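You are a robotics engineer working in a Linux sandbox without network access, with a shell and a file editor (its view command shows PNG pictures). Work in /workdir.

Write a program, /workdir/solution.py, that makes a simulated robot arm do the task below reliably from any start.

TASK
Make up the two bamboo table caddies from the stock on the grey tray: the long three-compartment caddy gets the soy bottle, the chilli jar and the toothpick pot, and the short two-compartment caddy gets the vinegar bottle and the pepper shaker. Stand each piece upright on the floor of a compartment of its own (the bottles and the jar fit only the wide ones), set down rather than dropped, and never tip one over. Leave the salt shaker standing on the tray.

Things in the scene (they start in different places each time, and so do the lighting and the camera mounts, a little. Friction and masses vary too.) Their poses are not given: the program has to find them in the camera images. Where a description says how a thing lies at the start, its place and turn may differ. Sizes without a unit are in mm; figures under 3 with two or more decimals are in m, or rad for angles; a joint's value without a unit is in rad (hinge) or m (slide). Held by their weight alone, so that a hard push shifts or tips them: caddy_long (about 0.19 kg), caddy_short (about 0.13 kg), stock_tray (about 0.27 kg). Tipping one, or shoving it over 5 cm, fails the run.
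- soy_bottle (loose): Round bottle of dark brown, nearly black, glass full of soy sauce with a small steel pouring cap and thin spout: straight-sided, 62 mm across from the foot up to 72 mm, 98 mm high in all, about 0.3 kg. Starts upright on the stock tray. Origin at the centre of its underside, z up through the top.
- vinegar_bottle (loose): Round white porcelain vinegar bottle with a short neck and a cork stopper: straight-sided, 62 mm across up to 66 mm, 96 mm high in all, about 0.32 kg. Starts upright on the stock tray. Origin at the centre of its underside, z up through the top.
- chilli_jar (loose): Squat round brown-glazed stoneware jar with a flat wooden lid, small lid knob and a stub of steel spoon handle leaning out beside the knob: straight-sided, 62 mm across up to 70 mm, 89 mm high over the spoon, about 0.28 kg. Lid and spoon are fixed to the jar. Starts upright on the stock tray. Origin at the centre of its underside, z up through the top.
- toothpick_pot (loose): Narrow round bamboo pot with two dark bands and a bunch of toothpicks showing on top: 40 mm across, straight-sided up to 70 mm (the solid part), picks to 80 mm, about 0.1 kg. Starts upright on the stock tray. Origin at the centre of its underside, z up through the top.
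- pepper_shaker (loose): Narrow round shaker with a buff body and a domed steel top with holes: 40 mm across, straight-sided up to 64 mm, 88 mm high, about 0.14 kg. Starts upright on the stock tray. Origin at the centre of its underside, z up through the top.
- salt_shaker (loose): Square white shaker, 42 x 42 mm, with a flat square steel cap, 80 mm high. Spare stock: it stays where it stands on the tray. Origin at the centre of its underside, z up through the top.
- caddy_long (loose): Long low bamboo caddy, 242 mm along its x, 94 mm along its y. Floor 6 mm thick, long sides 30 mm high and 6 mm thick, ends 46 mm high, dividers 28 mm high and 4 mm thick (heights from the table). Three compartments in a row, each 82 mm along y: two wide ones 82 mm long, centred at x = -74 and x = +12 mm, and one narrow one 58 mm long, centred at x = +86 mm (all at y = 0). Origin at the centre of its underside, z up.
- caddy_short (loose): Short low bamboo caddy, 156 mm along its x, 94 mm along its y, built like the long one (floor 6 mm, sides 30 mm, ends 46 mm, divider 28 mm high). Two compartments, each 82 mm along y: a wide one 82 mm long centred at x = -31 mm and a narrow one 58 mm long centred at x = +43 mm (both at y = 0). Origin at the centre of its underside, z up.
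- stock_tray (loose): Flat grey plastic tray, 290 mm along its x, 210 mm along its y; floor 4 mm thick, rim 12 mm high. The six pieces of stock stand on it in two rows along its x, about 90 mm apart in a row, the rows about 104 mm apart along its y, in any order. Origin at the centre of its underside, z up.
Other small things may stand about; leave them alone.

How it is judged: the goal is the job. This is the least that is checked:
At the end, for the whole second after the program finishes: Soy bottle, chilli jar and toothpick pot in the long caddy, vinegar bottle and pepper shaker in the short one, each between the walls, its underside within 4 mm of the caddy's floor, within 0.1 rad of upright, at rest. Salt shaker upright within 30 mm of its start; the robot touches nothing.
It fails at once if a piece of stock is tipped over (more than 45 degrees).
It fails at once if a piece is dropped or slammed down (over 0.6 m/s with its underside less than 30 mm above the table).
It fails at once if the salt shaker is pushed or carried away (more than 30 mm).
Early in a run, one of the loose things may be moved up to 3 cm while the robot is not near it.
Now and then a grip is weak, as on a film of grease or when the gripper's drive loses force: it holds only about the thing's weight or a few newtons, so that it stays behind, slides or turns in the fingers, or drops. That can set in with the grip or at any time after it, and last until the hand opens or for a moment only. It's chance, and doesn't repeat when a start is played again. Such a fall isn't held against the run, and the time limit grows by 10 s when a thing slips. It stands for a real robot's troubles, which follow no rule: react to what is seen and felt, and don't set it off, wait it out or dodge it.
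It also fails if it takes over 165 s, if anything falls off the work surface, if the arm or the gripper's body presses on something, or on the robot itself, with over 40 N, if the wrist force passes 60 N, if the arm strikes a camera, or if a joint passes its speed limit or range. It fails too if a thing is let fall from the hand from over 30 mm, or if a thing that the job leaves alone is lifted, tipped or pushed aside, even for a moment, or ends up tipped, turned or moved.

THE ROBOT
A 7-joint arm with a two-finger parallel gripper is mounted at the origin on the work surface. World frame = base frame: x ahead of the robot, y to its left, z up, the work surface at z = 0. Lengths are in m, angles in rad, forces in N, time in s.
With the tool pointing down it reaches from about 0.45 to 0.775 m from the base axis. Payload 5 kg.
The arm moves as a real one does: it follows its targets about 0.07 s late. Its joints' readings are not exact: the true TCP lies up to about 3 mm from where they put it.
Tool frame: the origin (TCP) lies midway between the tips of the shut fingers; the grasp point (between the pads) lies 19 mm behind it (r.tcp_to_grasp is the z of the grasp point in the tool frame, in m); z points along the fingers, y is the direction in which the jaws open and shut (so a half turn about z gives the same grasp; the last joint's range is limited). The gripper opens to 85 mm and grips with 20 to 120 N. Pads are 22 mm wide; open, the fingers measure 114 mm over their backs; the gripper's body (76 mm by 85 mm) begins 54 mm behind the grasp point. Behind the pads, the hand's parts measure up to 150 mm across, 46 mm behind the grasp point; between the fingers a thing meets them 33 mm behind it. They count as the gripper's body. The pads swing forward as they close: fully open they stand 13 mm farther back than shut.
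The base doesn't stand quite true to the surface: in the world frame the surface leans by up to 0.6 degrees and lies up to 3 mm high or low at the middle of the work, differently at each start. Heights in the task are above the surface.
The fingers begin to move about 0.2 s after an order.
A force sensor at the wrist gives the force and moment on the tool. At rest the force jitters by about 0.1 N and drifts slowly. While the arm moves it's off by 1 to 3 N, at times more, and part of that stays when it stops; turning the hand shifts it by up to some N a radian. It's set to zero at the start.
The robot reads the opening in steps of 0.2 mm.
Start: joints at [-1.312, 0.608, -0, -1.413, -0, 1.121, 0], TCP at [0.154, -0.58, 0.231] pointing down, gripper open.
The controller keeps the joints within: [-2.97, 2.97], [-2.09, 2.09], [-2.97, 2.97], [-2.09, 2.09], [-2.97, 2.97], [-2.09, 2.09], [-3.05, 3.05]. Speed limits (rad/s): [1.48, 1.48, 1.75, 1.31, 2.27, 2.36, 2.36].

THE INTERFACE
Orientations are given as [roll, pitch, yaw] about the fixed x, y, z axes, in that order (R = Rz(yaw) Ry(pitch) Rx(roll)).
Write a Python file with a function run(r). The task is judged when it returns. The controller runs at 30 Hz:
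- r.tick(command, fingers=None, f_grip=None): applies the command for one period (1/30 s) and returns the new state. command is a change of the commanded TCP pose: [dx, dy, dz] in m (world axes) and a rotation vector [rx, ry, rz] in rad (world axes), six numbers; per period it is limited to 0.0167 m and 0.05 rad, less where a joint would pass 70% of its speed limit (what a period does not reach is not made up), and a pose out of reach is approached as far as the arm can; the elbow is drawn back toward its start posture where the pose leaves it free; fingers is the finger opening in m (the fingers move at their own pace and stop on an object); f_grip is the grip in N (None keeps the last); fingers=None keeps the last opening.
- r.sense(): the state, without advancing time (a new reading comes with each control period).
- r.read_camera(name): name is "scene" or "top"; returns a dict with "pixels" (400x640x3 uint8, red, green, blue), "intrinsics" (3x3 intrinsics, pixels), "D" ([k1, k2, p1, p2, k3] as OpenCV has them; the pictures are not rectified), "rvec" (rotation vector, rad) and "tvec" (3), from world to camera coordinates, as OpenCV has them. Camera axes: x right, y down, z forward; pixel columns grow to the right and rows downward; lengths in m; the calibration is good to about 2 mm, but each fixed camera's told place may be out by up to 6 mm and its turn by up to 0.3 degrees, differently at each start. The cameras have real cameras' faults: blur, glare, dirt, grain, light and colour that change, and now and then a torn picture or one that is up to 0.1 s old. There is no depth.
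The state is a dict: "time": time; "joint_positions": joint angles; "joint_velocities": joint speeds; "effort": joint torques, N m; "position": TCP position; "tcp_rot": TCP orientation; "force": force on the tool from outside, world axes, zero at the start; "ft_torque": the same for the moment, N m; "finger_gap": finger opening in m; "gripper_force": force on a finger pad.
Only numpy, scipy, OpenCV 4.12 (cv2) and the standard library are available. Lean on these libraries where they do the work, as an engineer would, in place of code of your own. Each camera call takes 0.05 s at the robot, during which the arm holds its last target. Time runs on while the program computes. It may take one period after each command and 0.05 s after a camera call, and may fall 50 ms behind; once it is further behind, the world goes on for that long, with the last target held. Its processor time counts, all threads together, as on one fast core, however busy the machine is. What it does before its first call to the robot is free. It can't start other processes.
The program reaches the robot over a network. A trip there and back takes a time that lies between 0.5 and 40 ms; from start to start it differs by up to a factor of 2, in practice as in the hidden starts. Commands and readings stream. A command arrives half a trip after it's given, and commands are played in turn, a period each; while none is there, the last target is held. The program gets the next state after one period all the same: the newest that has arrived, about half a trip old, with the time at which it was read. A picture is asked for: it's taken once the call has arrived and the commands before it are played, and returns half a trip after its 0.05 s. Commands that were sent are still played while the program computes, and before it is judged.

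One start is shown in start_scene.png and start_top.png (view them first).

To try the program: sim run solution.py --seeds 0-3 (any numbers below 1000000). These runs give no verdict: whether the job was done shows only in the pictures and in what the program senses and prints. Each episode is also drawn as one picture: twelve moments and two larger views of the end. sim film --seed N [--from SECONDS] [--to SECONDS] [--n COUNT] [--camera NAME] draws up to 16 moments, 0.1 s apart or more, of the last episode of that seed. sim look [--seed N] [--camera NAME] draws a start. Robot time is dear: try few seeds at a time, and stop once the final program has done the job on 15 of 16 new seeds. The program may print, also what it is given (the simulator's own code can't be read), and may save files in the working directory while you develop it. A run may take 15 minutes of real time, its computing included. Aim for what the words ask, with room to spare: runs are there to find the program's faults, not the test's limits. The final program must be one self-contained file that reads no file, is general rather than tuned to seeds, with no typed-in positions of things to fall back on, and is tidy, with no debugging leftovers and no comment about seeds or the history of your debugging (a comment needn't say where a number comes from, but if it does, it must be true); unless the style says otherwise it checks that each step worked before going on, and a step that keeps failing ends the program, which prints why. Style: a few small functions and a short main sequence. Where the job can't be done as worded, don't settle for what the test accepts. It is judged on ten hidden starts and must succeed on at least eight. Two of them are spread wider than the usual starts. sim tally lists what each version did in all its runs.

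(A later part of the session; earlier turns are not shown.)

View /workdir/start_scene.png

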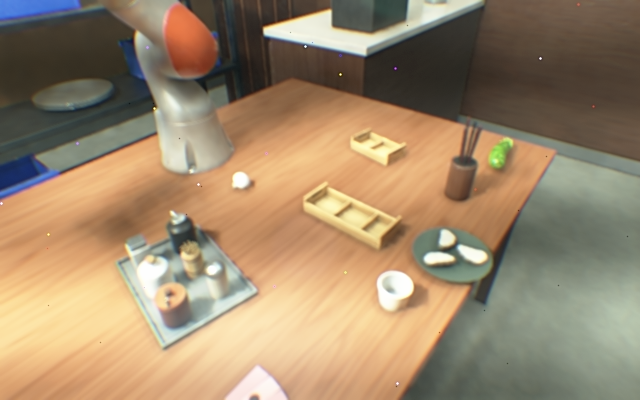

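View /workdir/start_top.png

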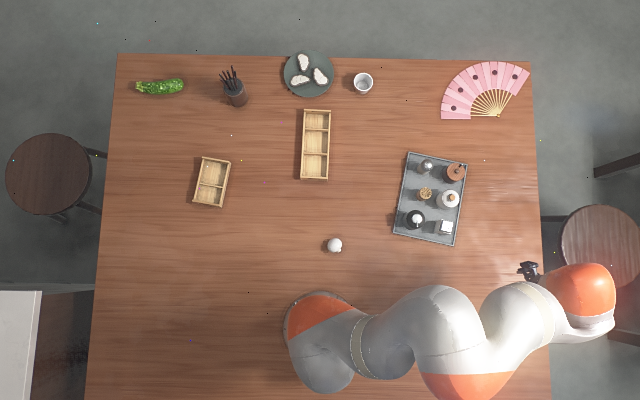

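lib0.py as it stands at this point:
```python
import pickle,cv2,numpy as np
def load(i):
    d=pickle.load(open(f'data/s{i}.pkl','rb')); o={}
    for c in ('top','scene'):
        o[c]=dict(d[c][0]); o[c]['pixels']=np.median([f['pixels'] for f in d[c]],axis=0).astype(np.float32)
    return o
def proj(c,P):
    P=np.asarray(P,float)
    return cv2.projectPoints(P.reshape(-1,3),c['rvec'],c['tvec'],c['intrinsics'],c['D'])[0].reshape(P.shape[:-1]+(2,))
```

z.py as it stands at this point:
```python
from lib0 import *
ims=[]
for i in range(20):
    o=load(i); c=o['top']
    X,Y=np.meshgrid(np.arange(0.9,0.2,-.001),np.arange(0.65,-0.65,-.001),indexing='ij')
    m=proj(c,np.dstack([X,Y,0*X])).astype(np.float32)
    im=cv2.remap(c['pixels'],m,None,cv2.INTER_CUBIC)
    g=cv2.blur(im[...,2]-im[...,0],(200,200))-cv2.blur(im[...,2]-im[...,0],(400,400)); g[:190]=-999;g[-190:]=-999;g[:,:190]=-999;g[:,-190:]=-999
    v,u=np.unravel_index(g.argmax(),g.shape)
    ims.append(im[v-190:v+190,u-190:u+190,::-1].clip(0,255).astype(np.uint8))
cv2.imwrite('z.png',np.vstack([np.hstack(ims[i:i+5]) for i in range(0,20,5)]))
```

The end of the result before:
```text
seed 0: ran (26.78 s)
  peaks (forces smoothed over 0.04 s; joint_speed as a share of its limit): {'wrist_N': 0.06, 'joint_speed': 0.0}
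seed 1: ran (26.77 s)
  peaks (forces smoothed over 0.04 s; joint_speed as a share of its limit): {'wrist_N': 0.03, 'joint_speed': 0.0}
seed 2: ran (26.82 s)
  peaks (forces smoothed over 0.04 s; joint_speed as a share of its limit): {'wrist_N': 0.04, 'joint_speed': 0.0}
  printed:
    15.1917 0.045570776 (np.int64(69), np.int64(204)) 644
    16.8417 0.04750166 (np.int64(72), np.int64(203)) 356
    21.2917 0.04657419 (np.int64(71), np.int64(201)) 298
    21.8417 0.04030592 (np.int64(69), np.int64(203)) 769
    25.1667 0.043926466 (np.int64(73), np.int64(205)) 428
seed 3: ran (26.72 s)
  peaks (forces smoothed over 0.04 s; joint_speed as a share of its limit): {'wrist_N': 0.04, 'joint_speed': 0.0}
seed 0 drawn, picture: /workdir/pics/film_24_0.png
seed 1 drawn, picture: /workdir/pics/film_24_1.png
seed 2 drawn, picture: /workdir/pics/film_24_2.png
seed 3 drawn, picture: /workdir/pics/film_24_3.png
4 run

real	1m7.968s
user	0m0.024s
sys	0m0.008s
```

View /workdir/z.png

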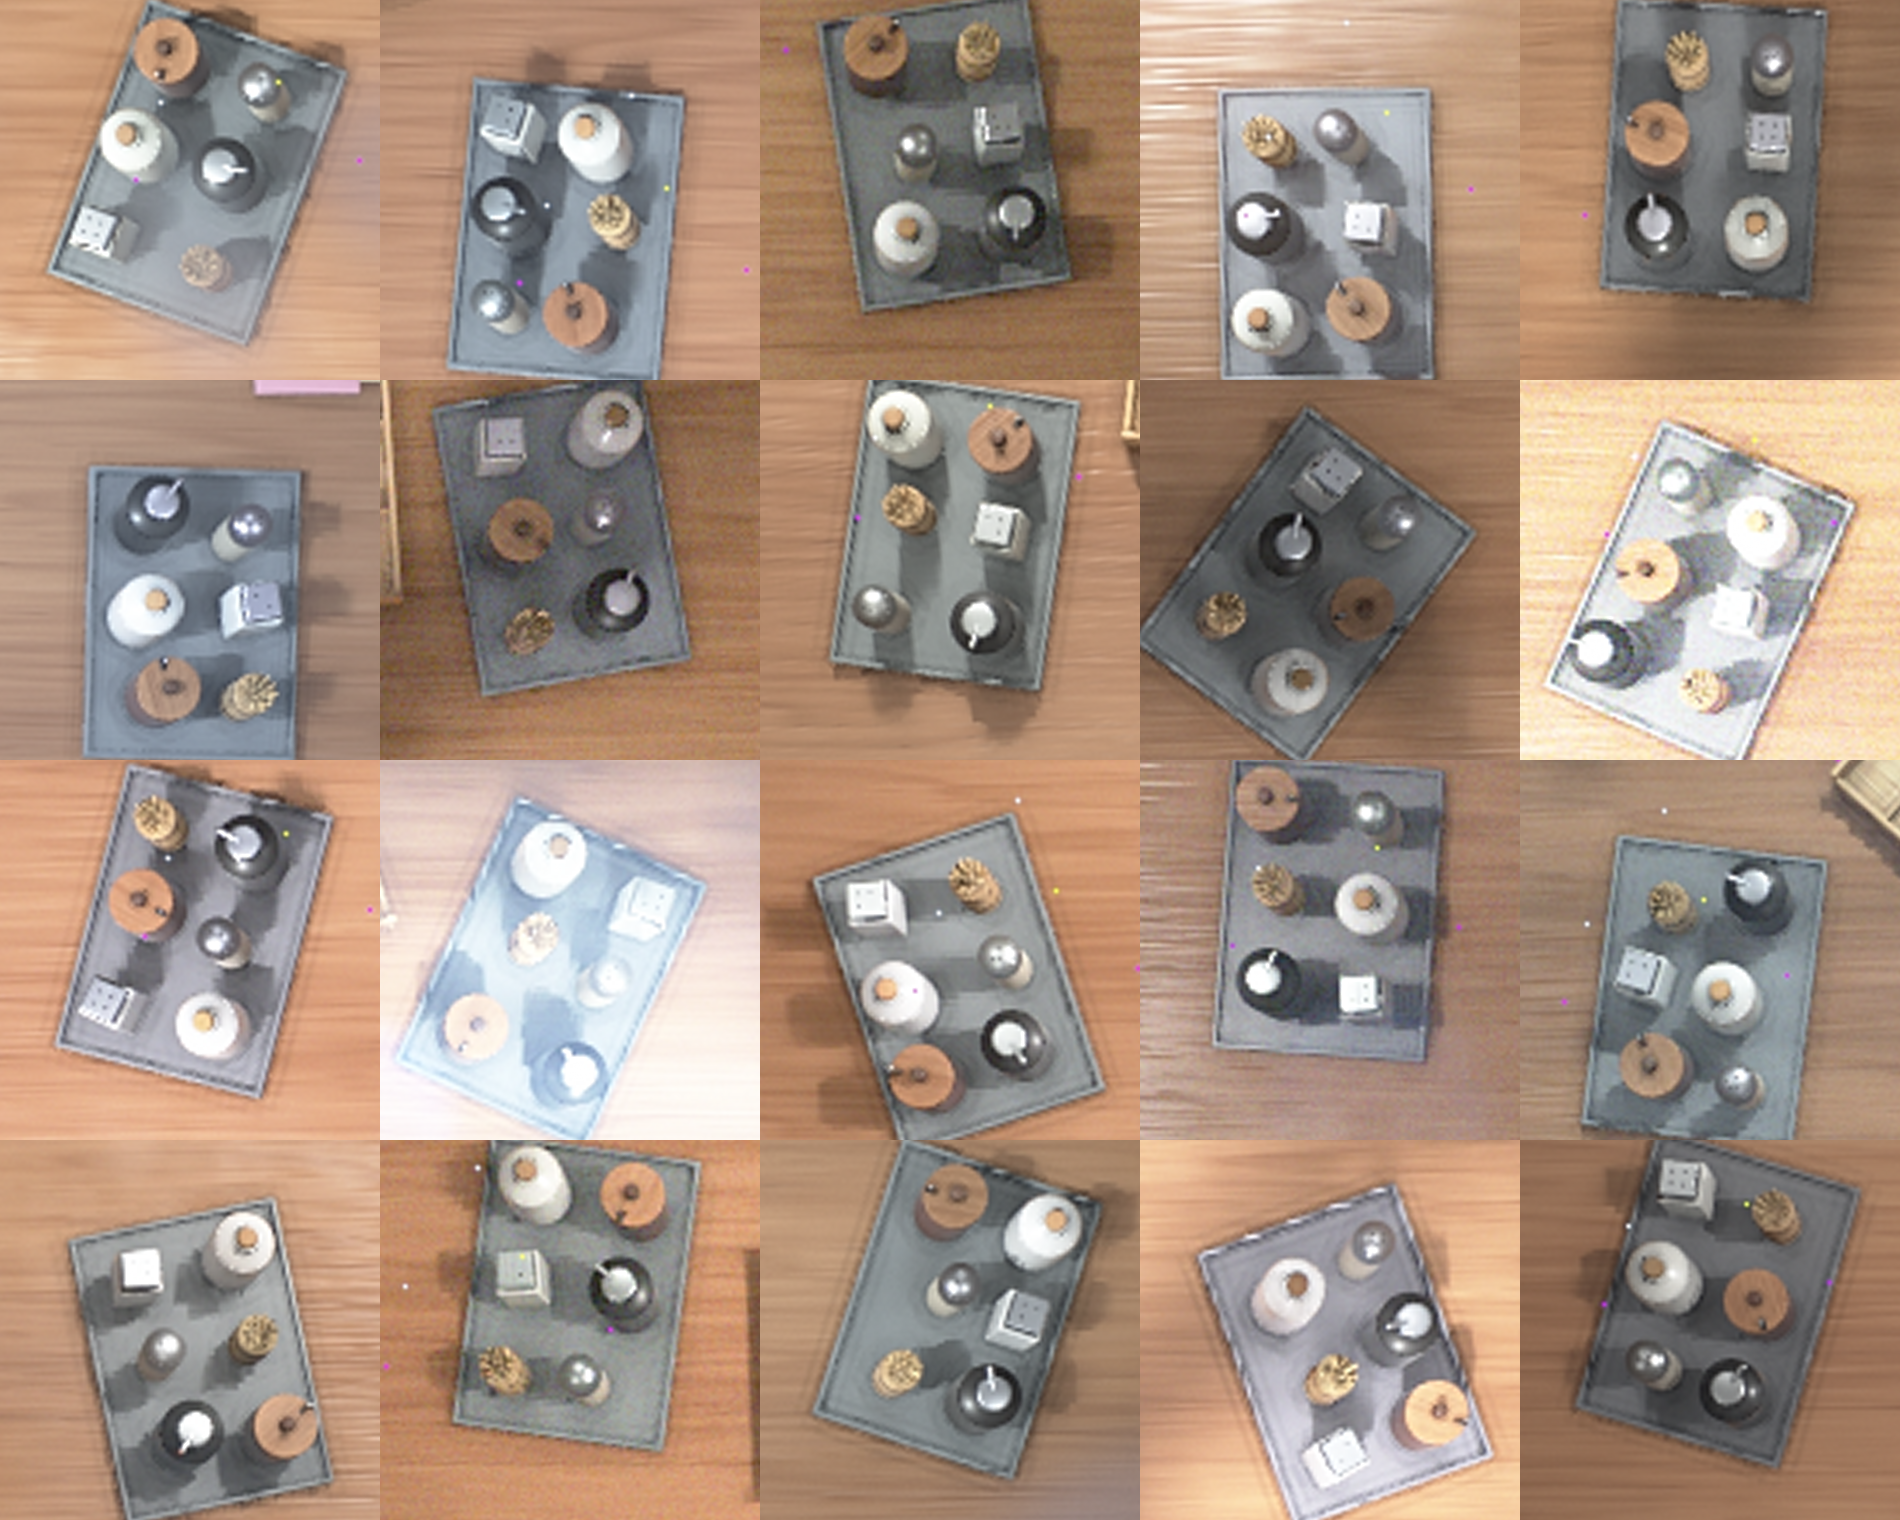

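```bash
cd /workdir; cat > vis.py <<'E'
import cv2
import numpy as np
from scipy.optimize import linear_sum_assignment

PIXEL = 0.002
MAP_CORNER, MAP_SHAPE = np.array([0.0, -0.8]), (520, 800)
WOOD, GREY, BAMBOO = (170, 122, 92), (122, 126, 128), (188, 160, 118)

def turn(yaw):
    return np.array([[np.cos(yaw), -np.sin(yaw)], [np.sin(yaw), np.cos(yaw)]])

def box(x, y, length, width, *heights):
    return np.array([(x + i * length, y + j * width, z) for i in (-.5, .5) for j in (-.5, .5) for z in heights]) / 1000

def lathe(*rings):
    angles = np.linspace(0, 2 * np.pi, 24, endpoint=False)
    return np.array([(r * np.cos(a), r * np.sin(a), z) for r, z in rings for a in angles]) / 1000

def open_box(length, width, floor, walls, colours):
    halo, inside, side, top = colours
    return ([(box(0, 0, length + 6, width + 6, 0), halo), (box(0, 0, length, width, floor), inside)]
            + [(box(x, y, a + 4, b + 4, 0, h), side) for x, y, a, b, h in walls]
            + [(box(*wall), top) for wall in walls])

def caddy(length, dividers):
    walls = [(x, 0, 4, 82, 28) for x in dividers] + [(0, y, length, 6, 30) for y in (-44, 44)]
    walls += [(s * (length / 2 - 3), 0, 6, 94, 46) for s in (-1, 1)]
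    return open_box(length, 94, 6, walls, [(145, 104, 78), BAMBOO, (135, 105, 72), (215, 182, 135)])

RIM = [(0, y, 290, 4, 12) for y in (-103, 103)] + [(x, 0, 4, 210, 12) for x in (-143, 143)]
MODELS = {
    "long": caddy(242, (-31, 55)),
    "short": caddy(156, (12,)),
    "tray": open_box(290, 210, 4, RIM, [(155, 112, 88), GREY, (100, 100, 100), (140, 144, 146)]),
    "soy": [(lathe((31, 0), (31, 72), (15, 84)), (62, 62, 64)), (lathe((15, 84), (15, 94)), (195, 195, 200))],
    "vinegar": [(lathe((31, 0), (31, 66)), (180, 178, 175)), (lathe((29, 68), (12, 82)), (205, 205, 203)), (lathe((10, 88), (10, 96)), (185, 145, 105))],
    "chilli": [(lathe((31, 0), (31, 70)), (105, 85, 78)), (lathe((30, 70), (30, 76)), (180, 130, 98)), (lathe((7, 76), (7, 86)), (115, 85, 72))],
    "toothpick": [(lathe((20, 0), (20, 70)), (160, 132, 95)), (lathe((17, 70), (17, 80)), (165, 138, 98))],
    "pepper": [(lathe((20, 0), (20, 64)), (145, 138, 122)), (lathe((20, 64), (20, 76)), (105, 105, 106)), (lathe((11, 85)), (185, 185, 188))],
    "salt": [(box(0, 0, 42, 42, 0, 70), (175, 175, 172)), (box(0, 0, 38, 38, 70, 80), (120, 120, 120)), (box(0, 0, 32, 32, 80), (190, 190, 194))],
}

def features(rgb):
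    f = cv2.transform(np.float32(rgb), np.array([[.3, .5, .2], [1.5, -1.5, 0], [.5, .5, -1]]))
    return cv2.GaussianBlur(f, (0, 0), 0.7) - cv2.blur(f, (21, 21))

class View:
    def __init__(self, cam, picture):
        R = cv2.Rodrigues(cam["rvec"])[0]
        self.eye = -R.T @ cam["tvec"]
        cell_to_world = np.array([[0, PIXEL, MAP_CORNER[0]], [PIXEL, 0, MAP_CORNER[1]], [0, 0, 1]])
        cell_to_camera = np.c_[R[:, :2], cam["tvec"]] @ cell_to_world
        maps = cv2.initUndistortRectifyMap(cam["intrinsics"], cam["D"], np.linalg.inv(cell_to_camera), np.eye(3), MAP_SHAPE[::-1], cv2.CV_32FC1)
        self.rgb = cv2.remap(picture, *maps, cv2.INTER_CUBIC)
        self.map = features(self.rgb)

    def draw(self, parts, xy, yaw, ground):
        outlines = []
        for points, _ in parts:
            flat = points[:, :2] @ turn(yaw).T
            outlines.append((flat + (flat + xy - self.eye[:2]) * points[:, 2:] / (self.eye[2] - points[:, 2:])) / PIXEL)
        half = np.abs(np.vstack(outlines)).max(0).astype(int) + 5
        canvas = np.full((*(8 * half + 4), 3), ground, np.uint8)
        for outline, (_, colour) in zip(outlines, parts):
            corners = np.int32(((outline + half) * 4 + 1.5)[:, ::-1] * 16)
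            cv2.fillConvexPoly(canvas, cv2.convexHull(corners), colour, shift=4)
        return cv2.resize(canvas, None, fx=.25, fy=.25, interpolation=cv2.INTER_AREA), half

    def match(self, name, xy, reach, yaws=(0,), ground=WOOD):
        found = []
        for yaw in yaws:
            picture, half = self.draw(MODELS[name], xy, yaw, ground)
            cell = (xy - MAP_CORNER) / PIXEL
            low = np.maximum(cell - half - np.divide(reach, PIXEL), 0).astype(int)
            high = (cell + half + np.divide(reach, PIXEL) + 2).astype(int)
            scores = cv2.matchTemplate(self.map[low[0]:high[0], low[1]:high[1]], features(cv2.GaussianBlur(picture,(0,0),.6)), cv2.TM_CCOEFF_NORMED)
            peak = np.array(np.unravel_index(scores.argmax(), scores.shape))
            near = np.pad(scores, 1, "reflect")[peak[0]:peak[0] + 3, peak[1]:peak[1] + 3]
            fine = [(a - c) / (2 * (a - 2 * b + c) - 1e-9) for a, b, c in (near[:, 1], near[1])]
            found.append((scores.max(), MAP_CORNER + (low + half + peak + fine) * PIXEL, yaw))
        return max(found, key=lambda f: f[0])

    def find_box(self, name):
        _, xy, yaw = self.match(name, np.array([.55, 0]), (.27, .58), np.radians(np.arange(0, 180, 5)))
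        fine = np.radians(np.arange(-5, 5.1, 1))
        return self.match(name, xy, .03, yaw + np.r_[fine, fine + np.pi])
E
cat > tv.py <<'E'
from lib0 import *
from vis import *
import time,sys
cv2.setNumThreads(1)
np.set_printoptions(precision=2,suppress=True,linewidth=200)
P=["soy","vinegar","chilli","toothpick","pepper","salt"]
rows=[];res={}
for i in range(20):
    c=load(i)['top'];t=time.time(); v=View(c,c['pixels']); t1=time.time()-t
    B={n:v.find_box(n) for n in ('tray','long','short')}
    fl={n:v.match(n,B[n][1],.01,[B[n][2]+np.pi])[0] for n in B}
    sl=v.match('short',B['long'][1],.06,[B['long'][2],B['long'][2]+np.pi])[0]
    _,xy,yaw=B['tray']
    slots=[xy+turn(yaw)@(x,y) for x in(-.09,0,.09) for y in(-.052,.052)]
    M=[[v.match(n,s,.025,np.radians(np.arange(0,90,10)) if n=='salt' else (0,),GREY) for s in slots] for n in P]
    S=np.array([[m[0] for m in r] for r in M]); a,b=linear_sum_assignment(-S)
    print(i,'%.2f %.2f'%(t1,time.time()-t),[(n,'%.2f/%.2f'%(B[n][0],fl[n])) for n in B],'%.2f'%sl,S[a,b],'swap %.2f'%(S[4,b[4]]+S[5,b[5]]-S[4,b[5]]-S[5,b[4]]),'jit',np.abs([turn(-yaw)@(M[k][b[k]][1]-slots[b[k]])*1000 for k in range(6)]).max(0))
    for k,n in enumerate(P): B[n]=M[k][b[k]]
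    res[i]=B
    row=[]
    for n in P+['long','short']:
        _,xy,yaw=B[n]; h=25 if n in P else 75; k=200/(2*h)
        cell=(xy-MAP_CORNER)/PIXEL
        im=cv2.warpAffine(v.rgb,np.array([[k,0,100-k*cell[1]],[0,k,100-k*cell[0]]]),(200,200),flags=cv2.INTER_CUBIC).clip(0,255).astype(np.uint8)[...,::-1].copy()
        for pts,_ in (MODELS[n] if n in P else MODELS[n][-(6 if n=='long' else 5):]):
            f=pts[:,:2]@turn(yaw).T; o=(f+(f+xy-v.eye[:2])*pts[:,2:]/(v.eye[2]-pts[:,2:]))/PIXEL
            cv2.polylines(im,[cv2.convexHull(np.int32((o[:,::-1]*k+100)*16))],True,(0,255,0),1,cv2.LINE_AA,4)
        row.append(im)
    rows.append(np.hstack(row))
pickle.dump(res,open('res.pkl','wb'))
cv2.imwrite('z.png',np.vstack(rows[:10]));cv2.imwrite('z2.png',np.vstack(rows[10:]))
E
python3 tv.py
```

View /workdir/z.png

```text
0 0.02 3.09 [('tray', '0.51/0.51'), ('long', '0.55/0.53'), ('short', '0.53/0.50')] 0.51 [0.78 0.69 0.68 0.59 0.61 0.48] swap 0.54 jit [ 3.81 14.22]
1 0.01 3.07 [('tray', '0.52/0.52'), ('long', '0.47/0.44'), ('short', '0.57/0.57')] 0.43 [0.64 0.73 0.78 0.55 0.48 0.38] swap 0.47 jit [ 9.75 25.59]
2 0.01 2.99 [('tray', '0.47/0.47'), ('long', '0.69/0.62'), ('short', '0.60/0.56')] 0.61 [0.65 0.76 0.71 0.58 0.52 0.33] swap 0.18 jit [ 7.9  21.01]
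3 0.01 3.05 [('tray', '0.41/0.41'), ('long', '0.58/0.49'), ('short', '0.66/0.60')] 0.55 [0.83 0.68 0.75 0.49 0.51 0.5 ] swap 0.52 jit [ 9.76 26.82]
4 0.01 2.99 [('tray', '0.44/0.44'), ('long', '0.44/0.35'), ('short', '0.43/0.38')] 0.43 [0.77 0.85 0.75 0.58 0.5  0.74] swap 0.67 jit [17.  24.1]
5 0.01 3.00 [('tray', '0.42/0.42'), ('long', '0.61/0.56'), ('short', '0.60/0.56')] 0.54 [0.67 0.73 0.79 0.54 0.51 0.52] swap 0.50 jit [18.9  17.53]
6 0.01 2.97 [('tray', '0.54/0.54'), ('long', '0.49/0.41'), ('short', '0.48/0.40')] 0.53 [0.82 0.73 0.77 0.65 0.45 0.61] swap 0.49 jit [ 9.36 25.4 ]
7 0.01 2.99 [('tray', '0.49/0.49'), ('long', '0.52/0.40'), ('short', '0.61/0.58')] 0.51 [0.74 0.65 0.63 0.54 0.67 0.54] swap 0.75 jit [10.98 12.27]
8 0.01 3.08 [('tray', '0.50/0.50'), ('long', '0.64/0.54'), ('short', '0.63/0.59')] 0.55 [0.71 0.71 0.66 0.59 0.57 0.43] swap 0.57 jit [11.13 22.7 ]
9 0.01 3.18 [('tray', '0.44/0.44'), ('long', '0.45/0.42'), ('short', '0.44/0.41')] 0.42 [0.73 0.52 0.5  0.47 0.46 0.36] swap 0.41 jit [10.56 14.62]
10 0.01 2.98 [('tray', '0.56/0.56'), ('long', '0.51/0.39'), ('short', '0.48/0.40')] 0.48 [0.68 0.66 0.74 0.55 0.65 0.4 ] swap 0.48 jit [ 9.73 11.82]
11 0.01 3.02 [('tray', '0.51/0.51'), ('long', '0.63/0.58'), ('short', '0.62/0.59')] 0.56 [0.52 0.59 0.65 0.62 0.37 0.47] swap 0.38 jit [15.95 20.39]
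12 0.01 3.15 [('tray', '0.51/0.51'), ('long', '0.66/0.53'), ('short', '0.67/0.62')] 0.61 [0.84 0.67 0.73 0.59 0.51 0.58] swap 0.59 jit [10.73 12.41]
13 0.01 3.11 [('tray', '0.38/0.38'), ('long', '0.62/0.52'), ('short', '0.57/0.52')] 0.53 [0.79 0.71 0.72 0.43 0.64 0.55] swap 0.56 jit [10.63 11.48]
14 0.01 3.18 [('tray', '0.46/0.46'), ('long', '0.65/0.53'), ('short', '0.70/0.61')] 0.63 [0.76 0.8  0.75 0.41 0.75 0.65] swap 0.83 jit [15.36 24.48]
15 0.01 3.04 [('tray', '0.46/0.46'), ('long', '0.50/0.48'), ('short', '0.65/0.62')] 0.68 [0.87 0.67 0.72 0.43 0.74 0.52] swap 0.61 jit [18.58 21.5 ]
16 0.01 3.04 [('tray', '0.56/0.56'), ('long', '0.62/0.54'), ('short', '0.54/0.47')] 0.54 [0.74 0.7  0.72 0.66 0.75 0.63] swap 0.87 jit [ 2.89 25.7 ]
17 0.01 2.94 [('tray', '0.43/0.43'), ('long', '0.63/0.57'), ('short', '0.57/0.51')] 0.57 [0.7  0.75 0.76 0.74 0.23 0.62] swap 0.32 jit [17.79 19.6 ]
18 0.01 2.96 [('tray', '0.49/0.49'), ('long', '0.42/0.35'), ('short', '0.41/0.37')] 0.41 [0.64 0.82 0.63 0.47 0.43 0.49] swap 0.35 jit [21.08 19.16]
19 0.01 2.89 [('tray', '0.48/0.48'), ('long', '0.68/0.58'), ('short', '0.63/0.56')] 0.64 [0.77 0.74 0.79 0.6  0.46 0.7 ] swap 0.48 jit [ 6.83 23.41]
```

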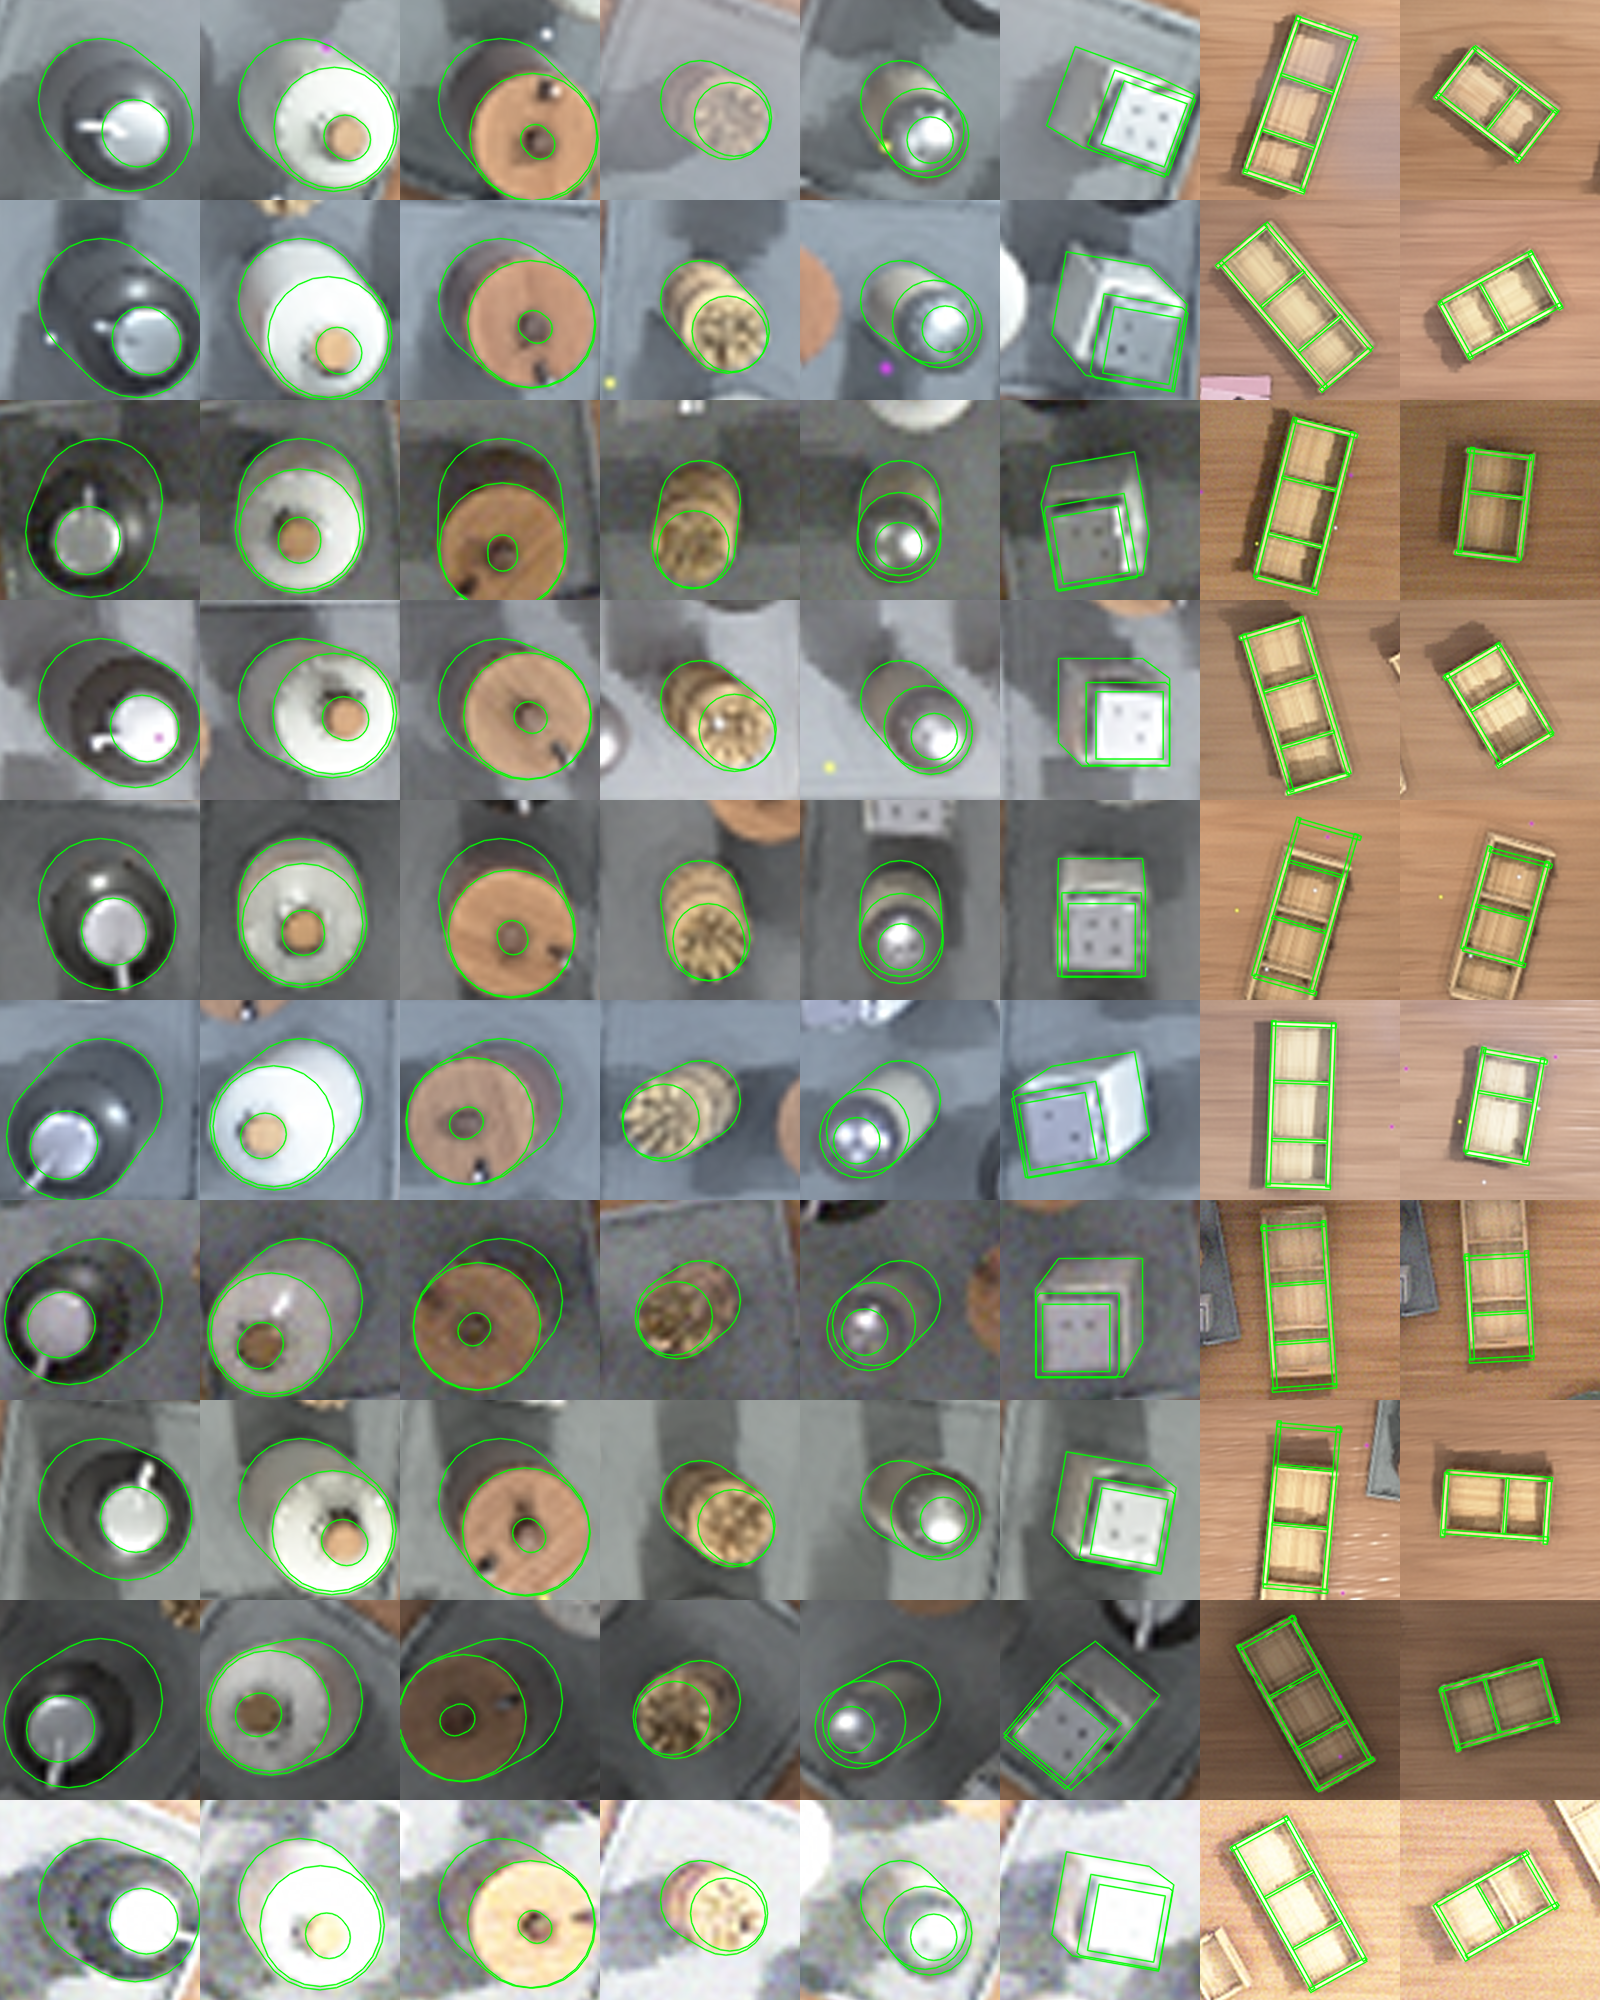

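```bash
cd /workdir; cat > z.py <<'E'
from lib0 import *
from vis import *
rows=[]
for i in (0,1,4,6,7,9,11,18):
    c=load(i)['top']; v=View(c,c['pixels']); rgb=v.rgb[170:410,150:650].clip(0,255)
    l=np.log(rgb+10)
    G=lambda a,s:cv2.GaussianBlur(a,(0,0),s)
    a=l[...,0]-l[...,1]; b=l[...,1]-l[...,2]; L=l.mean(2)
    ridge=G(L,.8)-G(L,2); ridge=ridge/np.sqrt(G(ridge**2,5)+.015**2)
    h=b*.7-a
    g=lambda x:np.dstack([x]*3)
    rows.append(np.hstack([rgb[...,::-1],g(128+ridge*60),g(128+700*(G(a,1)-cv2.blur(a,(81,81)))),g(128+700*(G(h,1)-cv2.blur(h,(81,81))))]))
cv2.imwrite('z.png',np.vstack(rows).clip(0,255).astype(np.uint8))
E
python3 z.py
```

View /workdir/z.png

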